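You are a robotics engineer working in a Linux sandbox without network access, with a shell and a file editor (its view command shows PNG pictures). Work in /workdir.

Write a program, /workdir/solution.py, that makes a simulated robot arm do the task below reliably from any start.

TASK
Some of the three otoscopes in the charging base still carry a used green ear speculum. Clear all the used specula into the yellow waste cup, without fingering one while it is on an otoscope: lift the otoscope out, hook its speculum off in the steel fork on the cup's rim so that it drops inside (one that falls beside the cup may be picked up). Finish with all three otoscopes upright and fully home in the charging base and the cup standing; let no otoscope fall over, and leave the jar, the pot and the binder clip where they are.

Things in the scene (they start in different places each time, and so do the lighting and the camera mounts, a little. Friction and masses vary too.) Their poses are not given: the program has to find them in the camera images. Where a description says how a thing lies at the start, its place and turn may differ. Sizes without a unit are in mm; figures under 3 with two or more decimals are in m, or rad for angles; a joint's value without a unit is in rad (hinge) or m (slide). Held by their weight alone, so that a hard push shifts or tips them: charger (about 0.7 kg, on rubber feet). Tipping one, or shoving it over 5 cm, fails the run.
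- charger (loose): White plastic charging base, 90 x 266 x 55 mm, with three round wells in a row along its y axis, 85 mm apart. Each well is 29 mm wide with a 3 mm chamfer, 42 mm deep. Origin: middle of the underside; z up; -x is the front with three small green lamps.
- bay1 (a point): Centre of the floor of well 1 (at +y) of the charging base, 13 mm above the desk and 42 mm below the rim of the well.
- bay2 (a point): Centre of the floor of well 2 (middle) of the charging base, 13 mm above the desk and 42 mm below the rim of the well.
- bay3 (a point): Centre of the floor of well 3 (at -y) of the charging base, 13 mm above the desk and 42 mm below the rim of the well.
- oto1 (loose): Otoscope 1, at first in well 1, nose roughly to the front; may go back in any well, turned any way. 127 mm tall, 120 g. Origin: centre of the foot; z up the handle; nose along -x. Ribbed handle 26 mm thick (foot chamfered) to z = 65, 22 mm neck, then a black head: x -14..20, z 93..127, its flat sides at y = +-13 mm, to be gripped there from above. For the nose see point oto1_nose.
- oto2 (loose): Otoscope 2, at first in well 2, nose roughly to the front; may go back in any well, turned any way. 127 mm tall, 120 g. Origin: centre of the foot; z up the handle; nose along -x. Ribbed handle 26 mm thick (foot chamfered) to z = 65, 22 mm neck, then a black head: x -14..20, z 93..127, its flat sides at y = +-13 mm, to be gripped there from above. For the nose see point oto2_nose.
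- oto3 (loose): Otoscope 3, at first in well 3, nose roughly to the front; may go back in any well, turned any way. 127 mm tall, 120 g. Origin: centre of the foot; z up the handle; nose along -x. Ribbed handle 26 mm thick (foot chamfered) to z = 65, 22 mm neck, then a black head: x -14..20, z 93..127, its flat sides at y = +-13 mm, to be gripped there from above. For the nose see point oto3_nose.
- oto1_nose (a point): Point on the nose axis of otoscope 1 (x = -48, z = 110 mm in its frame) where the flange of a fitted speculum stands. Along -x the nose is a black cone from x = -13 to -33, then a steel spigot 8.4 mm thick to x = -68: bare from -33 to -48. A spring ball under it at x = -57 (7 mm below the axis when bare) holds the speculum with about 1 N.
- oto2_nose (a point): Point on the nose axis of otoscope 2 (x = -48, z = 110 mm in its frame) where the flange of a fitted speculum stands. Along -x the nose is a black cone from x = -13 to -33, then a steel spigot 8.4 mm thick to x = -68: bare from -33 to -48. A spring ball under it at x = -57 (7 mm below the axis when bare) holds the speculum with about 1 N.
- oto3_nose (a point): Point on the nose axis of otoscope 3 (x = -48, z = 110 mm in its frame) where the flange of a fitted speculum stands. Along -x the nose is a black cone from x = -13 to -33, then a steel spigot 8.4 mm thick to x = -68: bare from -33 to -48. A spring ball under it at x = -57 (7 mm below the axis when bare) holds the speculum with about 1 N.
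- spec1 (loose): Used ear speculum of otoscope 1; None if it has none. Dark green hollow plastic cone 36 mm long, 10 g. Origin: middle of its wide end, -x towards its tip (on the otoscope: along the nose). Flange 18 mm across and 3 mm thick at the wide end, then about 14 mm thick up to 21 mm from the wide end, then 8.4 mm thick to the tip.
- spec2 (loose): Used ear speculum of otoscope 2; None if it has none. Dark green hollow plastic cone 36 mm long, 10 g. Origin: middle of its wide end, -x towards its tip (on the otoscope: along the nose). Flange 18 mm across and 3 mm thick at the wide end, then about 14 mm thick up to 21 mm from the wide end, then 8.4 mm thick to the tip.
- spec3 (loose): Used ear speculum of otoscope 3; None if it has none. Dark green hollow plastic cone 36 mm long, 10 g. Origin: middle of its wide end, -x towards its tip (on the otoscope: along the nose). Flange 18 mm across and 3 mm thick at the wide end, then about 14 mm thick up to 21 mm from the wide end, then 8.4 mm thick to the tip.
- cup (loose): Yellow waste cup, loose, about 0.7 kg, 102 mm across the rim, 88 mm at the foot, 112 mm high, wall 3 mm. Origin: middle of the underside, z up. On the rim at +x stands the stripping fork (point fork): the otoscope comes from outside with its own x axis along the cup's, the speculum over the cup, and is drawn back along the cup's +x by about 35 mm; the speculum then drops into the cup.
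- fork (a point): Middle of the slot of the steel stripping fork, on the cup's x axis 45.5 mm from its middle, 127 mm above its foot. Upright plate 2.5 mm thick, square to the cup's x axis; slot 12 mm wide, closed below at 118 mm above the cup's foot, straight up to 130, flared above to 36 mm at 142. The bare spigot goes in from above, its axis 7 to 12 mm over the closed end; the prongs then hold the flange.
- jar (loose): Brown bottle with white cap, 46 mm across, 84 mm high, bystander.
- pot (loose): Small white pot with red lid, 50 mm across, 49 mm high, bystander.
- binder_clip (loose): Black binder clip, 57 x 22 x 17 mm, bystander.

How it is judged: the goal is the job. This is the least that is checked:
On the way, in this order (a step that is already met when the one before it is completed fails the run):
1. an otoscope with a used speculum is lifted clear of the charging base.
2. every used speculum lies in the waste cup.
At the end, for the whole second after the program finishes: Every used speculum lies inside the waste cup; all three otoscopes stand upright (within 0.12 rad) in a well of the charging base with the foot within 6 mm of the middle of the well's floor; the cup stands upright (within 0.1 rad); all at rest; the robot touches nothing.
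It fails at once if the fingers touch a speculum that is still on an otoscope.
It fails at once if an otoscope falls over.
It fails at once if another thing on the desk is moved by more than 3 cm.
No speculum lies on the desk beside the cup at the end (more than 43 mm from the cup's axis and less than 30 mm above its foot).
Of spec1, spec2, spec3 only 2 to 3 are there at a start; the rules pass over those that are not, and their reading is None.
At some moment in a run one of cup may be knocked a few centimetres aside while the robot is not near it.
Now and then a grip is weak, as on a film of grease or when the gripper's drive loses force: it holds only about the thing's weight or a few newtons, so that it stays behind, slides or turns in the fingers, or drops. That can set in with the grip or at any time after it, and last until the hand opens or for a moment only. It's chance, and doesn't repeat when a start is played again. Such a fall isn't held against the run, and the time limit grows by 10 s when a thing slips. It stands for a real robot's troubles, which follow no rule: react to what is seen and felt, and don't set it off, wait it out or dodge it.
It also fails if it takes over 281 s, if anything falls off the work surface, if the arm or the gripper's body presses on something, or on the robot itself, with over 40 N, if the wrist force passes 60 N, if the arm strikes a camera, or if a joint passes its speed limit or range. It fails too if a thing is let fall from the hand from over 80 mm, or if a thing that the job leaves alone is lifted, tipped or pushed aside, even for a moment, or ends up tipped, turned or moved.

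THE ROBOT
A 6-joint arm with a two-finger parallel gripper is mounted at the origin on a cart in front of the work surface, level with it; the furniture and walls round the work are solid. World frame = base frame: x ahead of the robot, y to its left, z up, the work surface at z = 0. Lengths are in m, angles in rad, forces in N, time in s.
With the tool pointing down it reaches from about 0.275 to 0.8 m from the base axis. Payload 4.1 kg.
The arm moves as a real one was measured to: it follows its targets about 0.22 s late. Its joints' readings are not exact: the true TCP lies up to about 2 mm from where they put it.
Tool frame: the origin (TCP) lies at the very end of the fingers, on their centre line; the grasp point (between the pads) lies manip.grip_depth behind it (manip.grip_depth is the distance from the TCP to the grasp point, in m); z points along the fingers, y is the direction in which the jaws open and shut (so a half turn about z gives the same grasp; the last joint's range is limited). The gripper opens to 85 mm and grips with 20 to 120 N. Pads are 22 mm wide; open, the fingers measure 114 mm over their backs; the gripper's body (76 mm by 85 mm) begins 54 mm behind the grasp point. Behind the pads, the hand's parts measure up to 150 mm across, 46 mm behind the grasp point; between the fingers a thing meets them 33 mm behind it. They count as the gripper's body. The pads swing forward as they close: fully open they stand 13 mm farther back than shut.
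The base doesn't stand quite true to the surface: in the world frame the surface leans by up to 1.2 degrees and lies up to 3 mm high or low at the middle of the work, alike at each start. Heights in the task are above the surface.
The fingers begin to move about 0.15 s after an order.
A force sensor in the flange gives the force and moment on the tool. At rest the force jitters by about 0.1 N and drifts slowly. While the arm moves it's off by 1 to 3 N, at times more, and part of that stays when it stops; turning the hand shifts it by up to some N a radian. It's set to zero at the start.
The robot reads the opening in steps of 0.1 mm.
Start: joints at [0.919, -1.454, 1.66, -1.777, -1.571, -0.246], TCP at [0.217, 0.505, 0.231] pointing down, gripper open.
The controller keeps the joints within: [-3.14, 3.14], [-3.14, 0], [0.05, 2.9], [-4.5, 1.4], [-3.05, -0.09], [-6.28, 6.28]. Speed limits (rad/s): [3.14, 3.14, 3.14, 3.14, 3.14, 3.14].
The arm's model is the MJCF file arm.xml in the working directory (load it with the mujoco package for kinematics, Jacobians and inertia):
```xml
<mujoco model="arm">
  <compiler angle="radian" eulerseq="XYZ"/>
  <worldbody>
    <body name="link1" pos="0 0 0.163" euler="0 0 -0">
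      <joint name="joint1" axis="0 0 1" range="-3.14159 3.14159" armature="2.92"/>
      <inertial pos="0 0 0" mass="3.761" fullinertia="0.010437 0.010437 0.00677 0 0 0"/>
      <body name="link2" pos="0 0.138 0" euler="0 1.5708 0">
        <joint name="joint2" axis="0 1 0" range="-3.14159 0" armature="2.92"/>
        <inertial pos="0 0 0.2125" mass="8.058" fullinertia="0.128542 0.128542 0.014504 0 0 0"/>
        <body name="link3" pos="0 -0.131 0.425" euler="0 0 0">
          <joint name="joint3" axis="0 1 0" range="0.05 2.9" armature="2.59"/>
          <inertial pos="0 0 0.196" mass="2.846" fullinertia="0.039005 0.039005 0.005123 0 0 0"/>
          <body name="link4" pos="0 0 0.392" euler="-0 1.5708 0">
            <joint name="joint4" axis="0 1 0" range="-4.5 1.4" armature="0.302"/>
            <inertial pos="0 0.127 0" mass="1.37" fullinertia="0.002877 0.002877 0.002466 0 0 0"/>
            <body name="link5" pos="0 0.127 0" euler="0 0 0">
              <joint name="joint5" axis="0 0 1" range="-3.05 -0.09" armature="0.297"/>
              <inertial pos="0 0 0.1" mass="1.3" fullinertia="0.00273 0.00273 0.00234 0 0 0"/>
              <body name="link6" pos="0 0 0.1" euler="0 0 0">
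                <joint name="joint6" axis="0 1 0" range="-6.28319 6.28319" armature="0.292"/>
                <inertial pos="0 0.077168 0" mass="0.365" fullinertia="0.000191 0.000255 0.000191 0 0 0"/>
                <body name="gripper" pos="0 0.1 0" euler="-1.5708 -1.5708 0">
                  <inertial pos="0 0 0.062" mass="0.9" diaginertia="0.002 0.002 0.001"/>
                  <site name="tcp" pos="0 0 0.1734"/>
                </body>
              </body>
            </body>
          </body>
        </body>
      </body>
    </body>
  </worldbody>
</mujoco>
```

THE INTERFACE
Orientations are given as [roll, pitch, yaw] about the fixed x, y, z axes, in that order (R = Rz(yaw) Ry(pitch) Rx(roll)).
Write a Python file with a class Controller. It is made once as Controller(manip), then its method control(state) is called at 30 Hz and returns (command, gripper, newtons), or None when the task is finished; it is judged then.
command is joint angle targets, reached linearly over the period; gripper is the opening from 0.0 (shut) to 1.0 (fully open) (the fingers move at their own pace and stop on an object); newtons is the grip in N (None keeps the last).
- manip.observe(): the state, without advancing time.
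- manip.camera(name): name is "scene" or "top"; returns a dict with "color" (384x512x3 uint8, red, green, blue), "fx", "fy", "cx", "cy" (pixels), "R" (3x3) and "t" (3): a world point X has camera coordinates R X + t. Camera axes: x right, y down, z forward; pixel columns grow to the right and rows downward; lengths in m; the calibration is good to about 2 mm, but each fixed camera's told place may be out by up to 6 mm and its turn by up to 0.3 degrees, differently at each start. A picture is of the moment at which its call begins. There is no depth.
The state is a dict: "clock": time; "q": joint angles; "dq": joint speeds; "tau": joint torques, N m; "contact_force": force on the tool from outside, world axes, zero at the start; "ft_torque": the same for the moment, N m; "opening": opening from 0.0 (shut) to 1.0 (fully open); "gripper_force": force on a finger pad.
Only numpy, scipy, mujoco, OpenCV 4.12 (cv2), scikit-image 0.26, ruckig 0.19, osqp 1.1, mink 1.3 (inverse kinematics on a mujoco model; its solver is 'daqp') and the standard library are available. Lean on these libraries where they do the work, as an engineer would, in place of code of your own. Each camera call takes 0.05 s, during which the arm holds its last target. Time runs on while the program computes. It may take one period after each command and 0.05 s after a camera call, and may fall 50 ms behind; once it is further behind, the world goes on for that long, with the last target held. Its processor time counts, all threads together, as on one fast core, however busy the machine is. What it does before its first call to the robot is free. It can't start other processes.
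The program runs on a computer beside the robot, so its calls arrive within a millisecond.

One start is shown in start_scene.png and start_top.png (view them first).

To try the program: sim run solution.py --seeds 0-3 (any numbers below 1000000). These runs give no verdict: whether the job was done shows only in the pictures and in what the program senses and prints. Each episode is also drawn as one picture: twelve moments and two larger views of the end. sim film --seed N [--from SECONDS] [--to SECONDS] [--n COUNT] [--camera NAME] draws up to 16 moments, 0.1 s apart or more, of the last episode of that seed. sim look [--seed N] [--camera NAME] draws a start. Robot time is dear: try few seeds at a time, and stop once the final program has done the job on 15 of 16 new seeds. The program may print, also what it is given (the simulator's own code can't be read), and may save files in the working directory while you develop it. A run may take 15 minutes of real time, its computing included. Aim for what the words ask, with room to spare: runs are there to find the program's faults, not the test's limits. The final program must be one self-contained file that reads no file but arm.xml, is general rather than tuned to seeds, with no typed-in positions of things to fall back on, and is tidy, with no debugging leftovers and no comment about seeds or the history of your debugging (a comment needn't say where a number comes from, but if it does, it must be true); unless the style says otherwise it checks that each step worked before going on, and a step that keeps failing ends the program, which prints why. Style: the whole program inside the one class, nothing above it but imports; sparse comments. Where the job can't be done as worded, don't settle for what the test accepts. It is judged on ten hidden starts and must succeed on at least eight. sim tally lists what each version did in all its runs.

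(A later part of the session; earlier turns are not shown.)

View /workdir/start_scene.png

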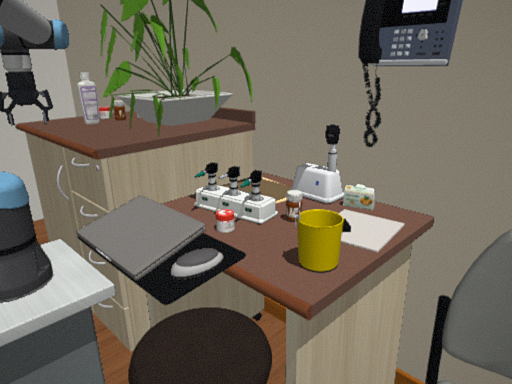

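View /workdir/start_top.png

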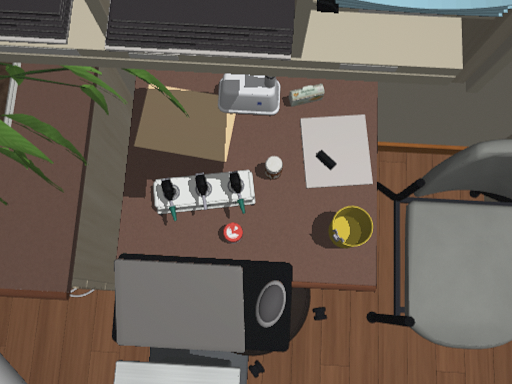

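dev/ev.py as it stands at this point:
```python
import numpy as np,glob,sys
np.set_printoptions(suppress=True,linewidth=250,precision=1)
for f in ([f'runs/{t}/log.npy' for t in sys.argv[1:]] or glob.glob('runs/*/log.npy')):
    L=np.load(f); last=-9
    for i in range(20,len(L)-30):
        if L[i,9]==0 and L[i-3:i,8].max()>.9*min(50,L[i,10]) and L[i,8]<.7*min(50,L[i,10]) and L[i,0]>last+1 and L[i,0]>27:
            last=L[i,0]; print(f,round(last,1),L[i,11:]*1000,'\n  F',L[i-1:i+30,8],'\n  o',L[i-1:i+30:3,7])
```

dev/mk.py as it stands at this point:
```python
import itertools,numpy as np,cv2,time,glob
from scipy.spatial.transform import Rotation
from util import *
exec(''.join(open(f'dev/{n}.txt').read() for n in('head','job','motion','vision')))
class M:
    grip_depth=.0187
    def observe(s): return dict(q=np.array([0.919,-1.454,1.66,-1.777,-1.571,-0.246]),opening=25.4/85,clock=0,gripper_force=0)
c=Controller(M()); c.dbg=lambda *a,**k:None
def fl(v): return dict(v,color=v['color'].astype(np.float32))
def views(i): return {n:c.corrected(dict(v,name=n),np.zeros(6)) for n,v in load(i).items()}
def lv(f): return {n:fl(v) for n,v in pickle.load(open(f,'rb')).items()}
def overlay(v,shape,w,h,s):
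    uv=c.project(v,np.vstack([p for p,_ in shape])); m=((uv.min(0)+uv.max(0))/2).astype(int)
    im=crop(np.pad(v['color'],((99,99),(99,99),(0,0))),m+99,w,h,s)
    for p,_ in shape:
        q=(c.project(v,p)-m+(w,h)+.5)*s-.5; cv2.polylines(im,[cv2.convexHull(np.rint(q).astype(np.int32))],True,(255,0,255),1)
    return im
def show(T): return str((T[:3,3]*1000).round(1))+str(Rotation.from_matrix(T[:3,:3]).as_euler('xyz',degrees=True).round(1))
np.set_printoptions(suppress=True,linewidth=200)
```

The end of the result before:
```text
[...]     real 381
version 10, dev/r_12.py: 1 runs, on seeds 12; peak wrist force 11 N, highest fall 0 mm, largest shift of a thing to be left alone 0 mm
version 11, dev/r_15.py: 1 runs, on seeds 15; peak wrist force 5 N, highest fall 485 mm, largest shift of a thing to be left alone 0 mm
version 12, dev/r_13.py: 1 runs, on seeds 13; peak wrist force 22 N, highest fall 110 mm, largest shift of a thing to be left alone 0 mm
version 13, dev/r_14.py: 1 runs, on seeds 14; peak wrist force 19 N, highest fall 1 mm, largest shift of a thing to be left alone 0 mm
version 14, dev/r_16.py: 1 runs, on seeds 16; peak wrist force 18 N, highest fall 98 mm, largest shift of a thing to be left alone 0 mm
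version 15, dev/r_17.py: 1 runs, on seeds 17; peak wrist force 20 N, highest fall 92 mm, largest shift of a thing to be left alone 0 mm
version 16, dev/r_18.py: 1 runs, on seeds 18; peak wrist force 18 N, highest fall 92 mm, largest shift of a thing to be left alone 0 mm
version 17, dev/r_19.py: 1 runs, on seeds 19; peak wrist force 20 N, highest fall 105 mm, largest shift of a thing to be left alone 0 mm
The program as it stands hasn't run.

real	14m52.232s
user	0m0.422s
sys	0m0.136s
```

```bash
cd /workdir; cat out/12.txt out/15.txt; grep -E ' hold | cup \[|STEP|slipping' out/14.txt;  grep ' cup \[' out/13.txt; python dev/ev.py 57312 42906 73698 49754; sim film --seed 15 --from 28 --to 41 --n 12 --camera scene
```

View /workdir/runs/73698/sheet.jpg

```text
seed 12: ran (42.31 s, 1.24 s of it while the program computed)
  peaks (forces smoothed over 0.04 s; joint_speed as a share of its limit): {'wrist_N': 10.55, 'joint_speed': 0.59}
  printed:
    tag 37351
    top 4 0.12
    scene 4 0.15
    26.5 cup [496.7, -377.9, 1.3][0.0, 0.8, 158.5] charger [557.8, -19.9, 0.2][0.1, 0.0, 24.7] [True, True, True] [True, True, True] [-0.03, 0.23, -0.05]
    26.5 STEP turn the fork towards free desk
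    26.5 turn -1.1000 4.1500 0.1355 -0.0065
    30.9 cupshift [-0.4, -0.24]
    40.7 cup [499.3, -375.9, 1.0][-0.9, -0.3, 94.3] charger [557.8, -19.9, 0.2][0.1, 0.0, 24.7] [False, False, False] [True, True, True] [-0.0, 0.0, 0.0]
    Stopped: otoscope 1 is not in its well.
    real 131
seed 12 drawn, picture: /workdir/pics/film_34_12.png
1 run
seed 15: ran (41.44 s, 1.14 s of it while the program computed)
  peaks (forces smoothed over 0.04 s; joint_speed as a share of its limit): {'wrist_N': 4.56, 'joint_speed': 0.59}
  printed:
    tag 79579
    top 4 0.17
    scene 4 0.15
    26.6 cup [459.8, -416.3, 0.1][-0.3, 0.0, 59.1] charger [516.1, -133.4, -0.5][0.1, -0.0, -0.6] [True, True, True] [True, False, True] [-0.14, 0.03, 0.12]
    26.6 STEP turn the fork towards free desk
    26.6 turn -1.0000 2.5000 0.1059 -0.0005
    31.2 cupshift [-0.12, -0.19]
    Stopped: the cup is not in sight.
    real 141
seed 15 drawn, picture: /workdir/pics/film_31_15.png
1 run
    26.5 cup [565.5, -418.2, 1.8][-0.3, -0.2, -12.3] charger [610.7, -101.9, 0.8][-0.2, 0.0, 6.1] [True, True, True] [True, True, True] [-0.11, -0.2, 0.15]
    26.5 STEP turn the fork towards free desk
    40.5 cup [565.4, -421.3, 1.7][-0.2, -0.2, 28.8] charger [610.6, -101.9, 0.8][-0.2, 0.0, 6.2] [True, True, True] [True, True, True] [-0.05, -0.17, 0.17]
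    40.5 STEP strip otoscope 3
    48.8 hold [-1.6, -0.1, 0.1] 0.2400
    50.9 hold [-5.2, -1.6, 1.5] 0.2300
    Otoscope 3 is slipping: taking it back for a new grip.
    53.2 hold [5.5, 2.2, -1.9] 0.2400
    60.0 hold [-0.4, 0.0, 0.1] 0.3100
    64.1 cup [565.5, -421.3, 1.5][-0.2, -0.2, 28.6] charger [610.3, -101.8, 0.6][-0.2, 0.0, 6.0] [True, True, True] [True, True, True] [0.17, -0.13, 0.36]
    64.1 STEP strip otoscope 3
    72.4 hold [-1.4, -0.6, 0.3] 0.2700
    74.6 hold [-3.6, -1.2, 1.6] 0.2200
    76.7 hold [-3.1, -1.4, 1.1] 0.1900
    Otoscope 3 is slipping: taking it back for a new grip.
    80.0 hold [6.7, 2.9, -2.6] 0.2100
    81.4 hold [0.0, 0.1, 0.2] 0.2900
    87.1 hold [-0.5, -0.7, -0.9] 0.3500
    91.1 cup [565.3, -421.5, 1.7][-0.3, -0.1, 29.0] charger [610.2, -101.8, 0.5][-0.2, 0.0, 5.8] [True, True, True] [True, True, True] [0.26, -0.07, -0.04]
    91.1 STEP strip otoscope 3
    98.8 hold [-0.8, -0.4, 0.5] 0.3300
    101.0 hold [-6.0, -1.6, 1.7] 0.2300
    Otoscope 3 is slipping: taking it back for a new grip.
    103.3 hold [5.8, 2.3, -1.8] 0.2000
    109.1 hold [-1.0, -0.0, 0.6] 0.3200
    113.1 cup [565.4, -421.3, 1.6][-0.2, -0.2, 28.4] charger [610.3, -101.9, 0.6][-0.2, 0.0, 5.8] [True, True, True] [True, True, True] [0.17, -0.09, 0.27]
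    113.1 STEP strip otoscope 3
    121.2 hold [-1.4, -0.6, 0.8] 0.2700
    123.4 hold [-7.8, -1.9, 1.6] 0.2300
    Otoscope 3 is slipping: taking it back for a new grip.
    125.7 hold [8.0, 2.5, -1.8] 0.2100
    131.4 hold [-0.6, 0.1, 0.1] 0.3100
    135.4 cup [565.4, -421.3, 1.6][-0.2, -0.2, 29.0] charger [610.3, -101.8, 0.6][-0.2, 0.0, 5.9] [True, True, True] [True, True, True] [0.28, -0.11, 0.18]
    135.4 STEP strip otoscope 3
    146.5 cup [565.5, -421.3, 1.4][-0.2, -0.1, 28.1] charger [610.8, -101.7, 0.7][-0.3, 0.0, 6.2] [True, True, True] [True, True, True] [0.29, -0.11, 0.09]
    26.4 cup [475.6, -415.5, -0.4][-0.1, 0.5, -163.3] charger [564.9, -126.5, 0.0][0.0, -0.0, 11.6] [True, True, True] [False, True, True] [-0.23, 0.07, 0.34]
    42.6 cup [479.9, -420.4, 0.3][0.3, -0.3, -29.3] charger [564.9, -126.5, -0.1][0.0, -0.0, 11.7] [True, True, True] [False, True, True] [-0.18, 0.21, 0.44]
    73.1 cup [498.3, -467.8, 0.1][0.1, -0.3, -31.4] charger [565.1, -126.1, -0.3][0.1, -0.0, 11.8] [True, True, True] [False, True, False] [-0.12, 0.38, -0.09]
    86.3 cup [500.0, -466.7, -0.0][0.0, -0.2, 13.1] charger [565.4, -126.2, -0.3][0.1, 0.0, 11.7] [True, True, True] [False, True, False] [-0.07, 0.25, -0.14]
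    117.7 cup [499.9, -466.8, 0.3][-0.0, -0.1, 11.9] charger [565.5, -126.2, -0.4][0.0, 0.0, 11.5] [True, True, True] [False, False, False] [0.11, 0.14, -0.03]
runs/57312/log.npy 31.9 [ 600.3 -141.7  102.2] 
  F [41.8 16.3  7.   5.4  5.   4.9  4.9  4.9  4.9  4.9  4.8  4.6  4.4  4.2  4.   3.8  3.7  3.5  3.9  4.6  4.8  4.8  4.9  4.9  4.9  4.9  4.9  4.9  4.9  4.9  4.9] 
  o [25.4 25.9 25.9 25.9 25.9 25.9 25.9 25.8 25.8 25.8 25.8]
runs/42906/log.npy 31.8 [ 582.  -168.5  105.4] 
  F [32.9 27.5 26.2 25.8 25.7 25.7 25.7 25.7 25.7 25.7 25.7 25.7 25.7 25.7 25.7 25.7 25.7 25.7 25.7 25.7 25.7 25.7 25.7 25.7 25.7 25.7 25.7 25.7 25.7 25.7 25.7] 
  o [25.5 25.6 25.6 25.6 25.6 25.6 25.6 25.6 25.6 25.6 25.6]
runs/42906/log.npy 43.0 [ 582.1 -168.6  101.7] 
  F [41.1 25.1 20.  18.8 18.4 18.3 18.3 18.2 18.2 18.2 18.2 18.2 18.2 18.2 18.2 18.2 18.2 18.2 18.2 18.2 18.2 18.2 18.2 18.2 18.2 18.2 18.2 18.2 18.2 18.2 18.2] 
  o [25.4 25.6 25.6 25.6 25.6 25.6 25.6 25.6 25.6 25.6 25.6]
runs/73698/log.npy 140.6 [ 614.2 -184.4  101.9] 
  F [42.2 21.6  7.6  5.2  4.7  4.6  4.5  4.5  4.5  4.5  4.5  4.3  4.2  4.   3.8  3.6  3.5  3.3  3.2  4.   4.3  4.4  4.5  4.5  4.5  4.5  4.5  4.5  4.5  4.5  4.5] 
  o [25.4 25.9 25.9 25.9 25.9 25.9 25.9 25.8 25.8 25.8 25.8]
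runs/49754/log.npy 63.6 [ 575.3 -152.   198.7] 
  F [ 28.4  14.6  11.8 104.1 119.3 119.3 119.3 119.3 119.3 119.3 119.3 119.3 119.3 119.3 119.3 119.3 119.3 119.3 119.3 119.3 119.3 119.3 119.3 119.3 119.3 119.3 119.3 119.3 119.3 119.3 119.3] 
  o [25.6 24.6 24.6 24.6 24.6 24.6 24.6 24.6 24.6 24.6 24.6]
picture: /workdir/pics/part_0_15.png
```

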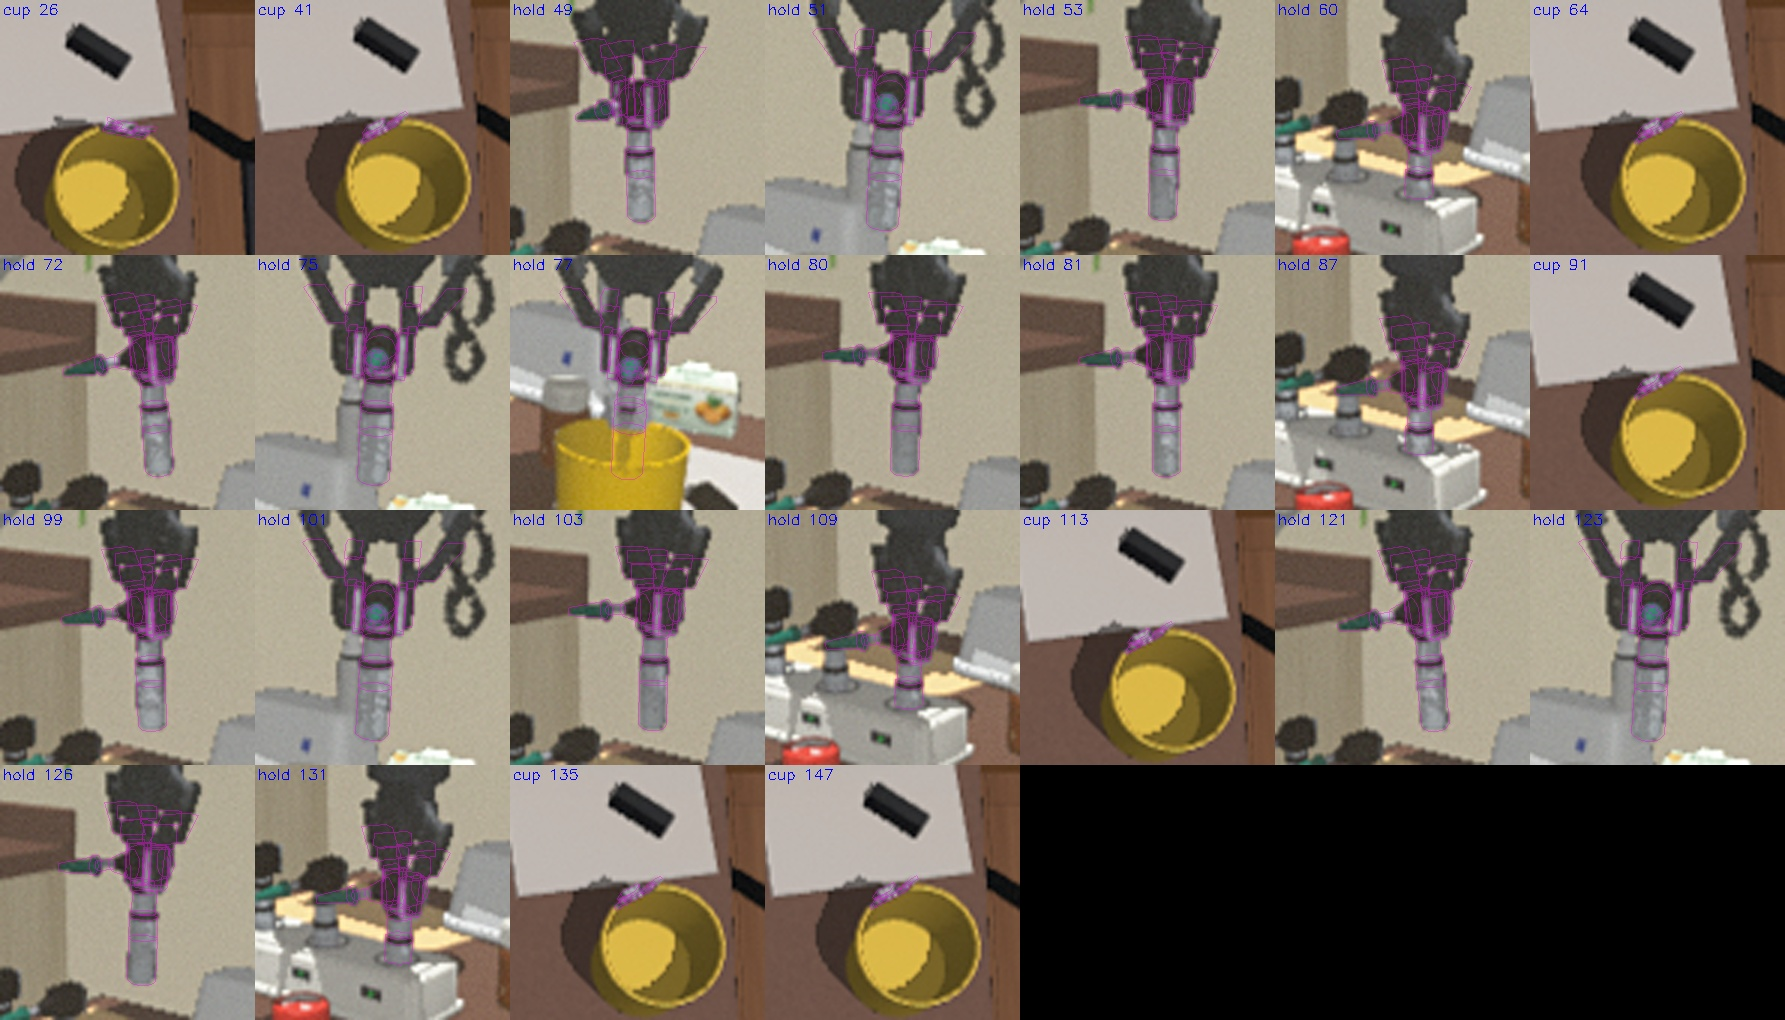

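View /workdir/pics/part_0_15.png

```bash
cd /workdir; cat > dev/t6.py <<'E'
from mk import *
for d in sorted(glob.glob('runs/*')):
    V=lv(sorted(glob.glob(d+'/cup*'))[0]); ch=c.find_charger(V['top'])
    o=[]
    for v in V.values():
        im=v['color'].max(2); o.append(([int(np.median(c.sample(v,im,c.apply(ch@c.pose(b),c.box((-4, 4), (-3, 3), (107, 115)))))) for b in c.BAYS],np.percentile(im,[.5,50]).tolist()))
    print(d,o)
E
OMP_NUM_THREADS=1 python dev/t6.py
```

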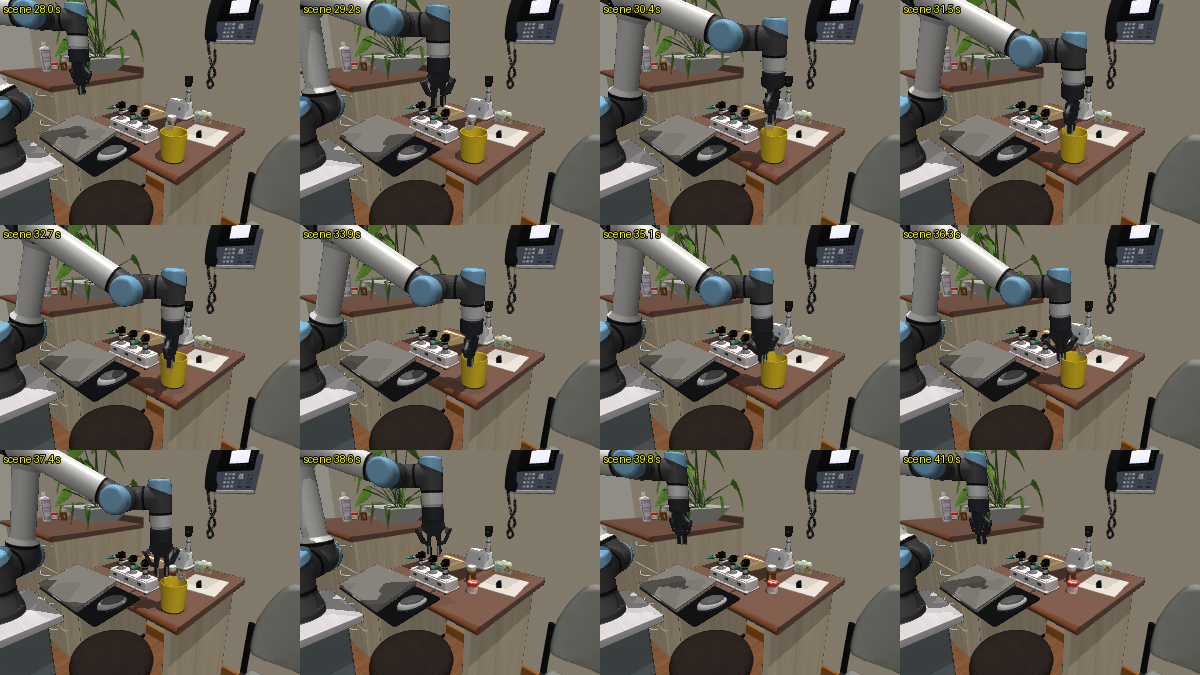

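```text
runs/25958 [([17, 17, 18], [18.0, 107.0]), ([14, 14, 12], [14.0, 155.0])]
runs/37351 [([36, 33, 23], [17.0, 105.0]), ([75, 81, 81], [13.0, 128.0])]
runs/38514 [([20, 18, 35], [20.0, 108.0]), ([51, 55, 63], [27.0, 152.0])]
runs/39843 [([49, 49, 49], [32.0, 105.0]), ([15, 19, 16], [14.0, 137.0])]
runs/42205 [([33, 31, 31], [20.0, 108.0]), ([42, 51, 52], [29.0, 160.0])]
runs/42906 [([41, 38, 37], [33.0, 106.0]), ([16, 13, 15], [16.0, 166.0])]
runs/46224 [([50, 51, 51], [28.0, 111.0]), ([58, 63, 65], [20.0, 163.0])]
runs/49754 [([53, 53, 45], [21.0, 105.0]), ([10, 10, 12], [11.0, 135.0])]
runs/50137 [([39, 34, 40], [19.0, 105.0]), ([47, 54, 59], [35.0, 164.0])]
runs/57312 [([21, 21, 19], [18.0, 103.0]), ([11, 13, 11], [13.0, 146.0])]
runs/58041 [([22, 21, 23], [17.0, 101.0]), ([14, 13, 28], [16.0, 158.0])]
runs/69060 [([23, 20, 22], [18.0, 101.0]), ([11, 12, 12], [10.0, 136.0])]
runs/73698 [([26, 32, 24], [19.0, 109.0]), ([57, 61, 65], [25.0, 146.0])]
runs/79579 [([60, 57, 60], [36.0, 102.0]), ([11, 18, 17], [12.0, 147.0])]
```

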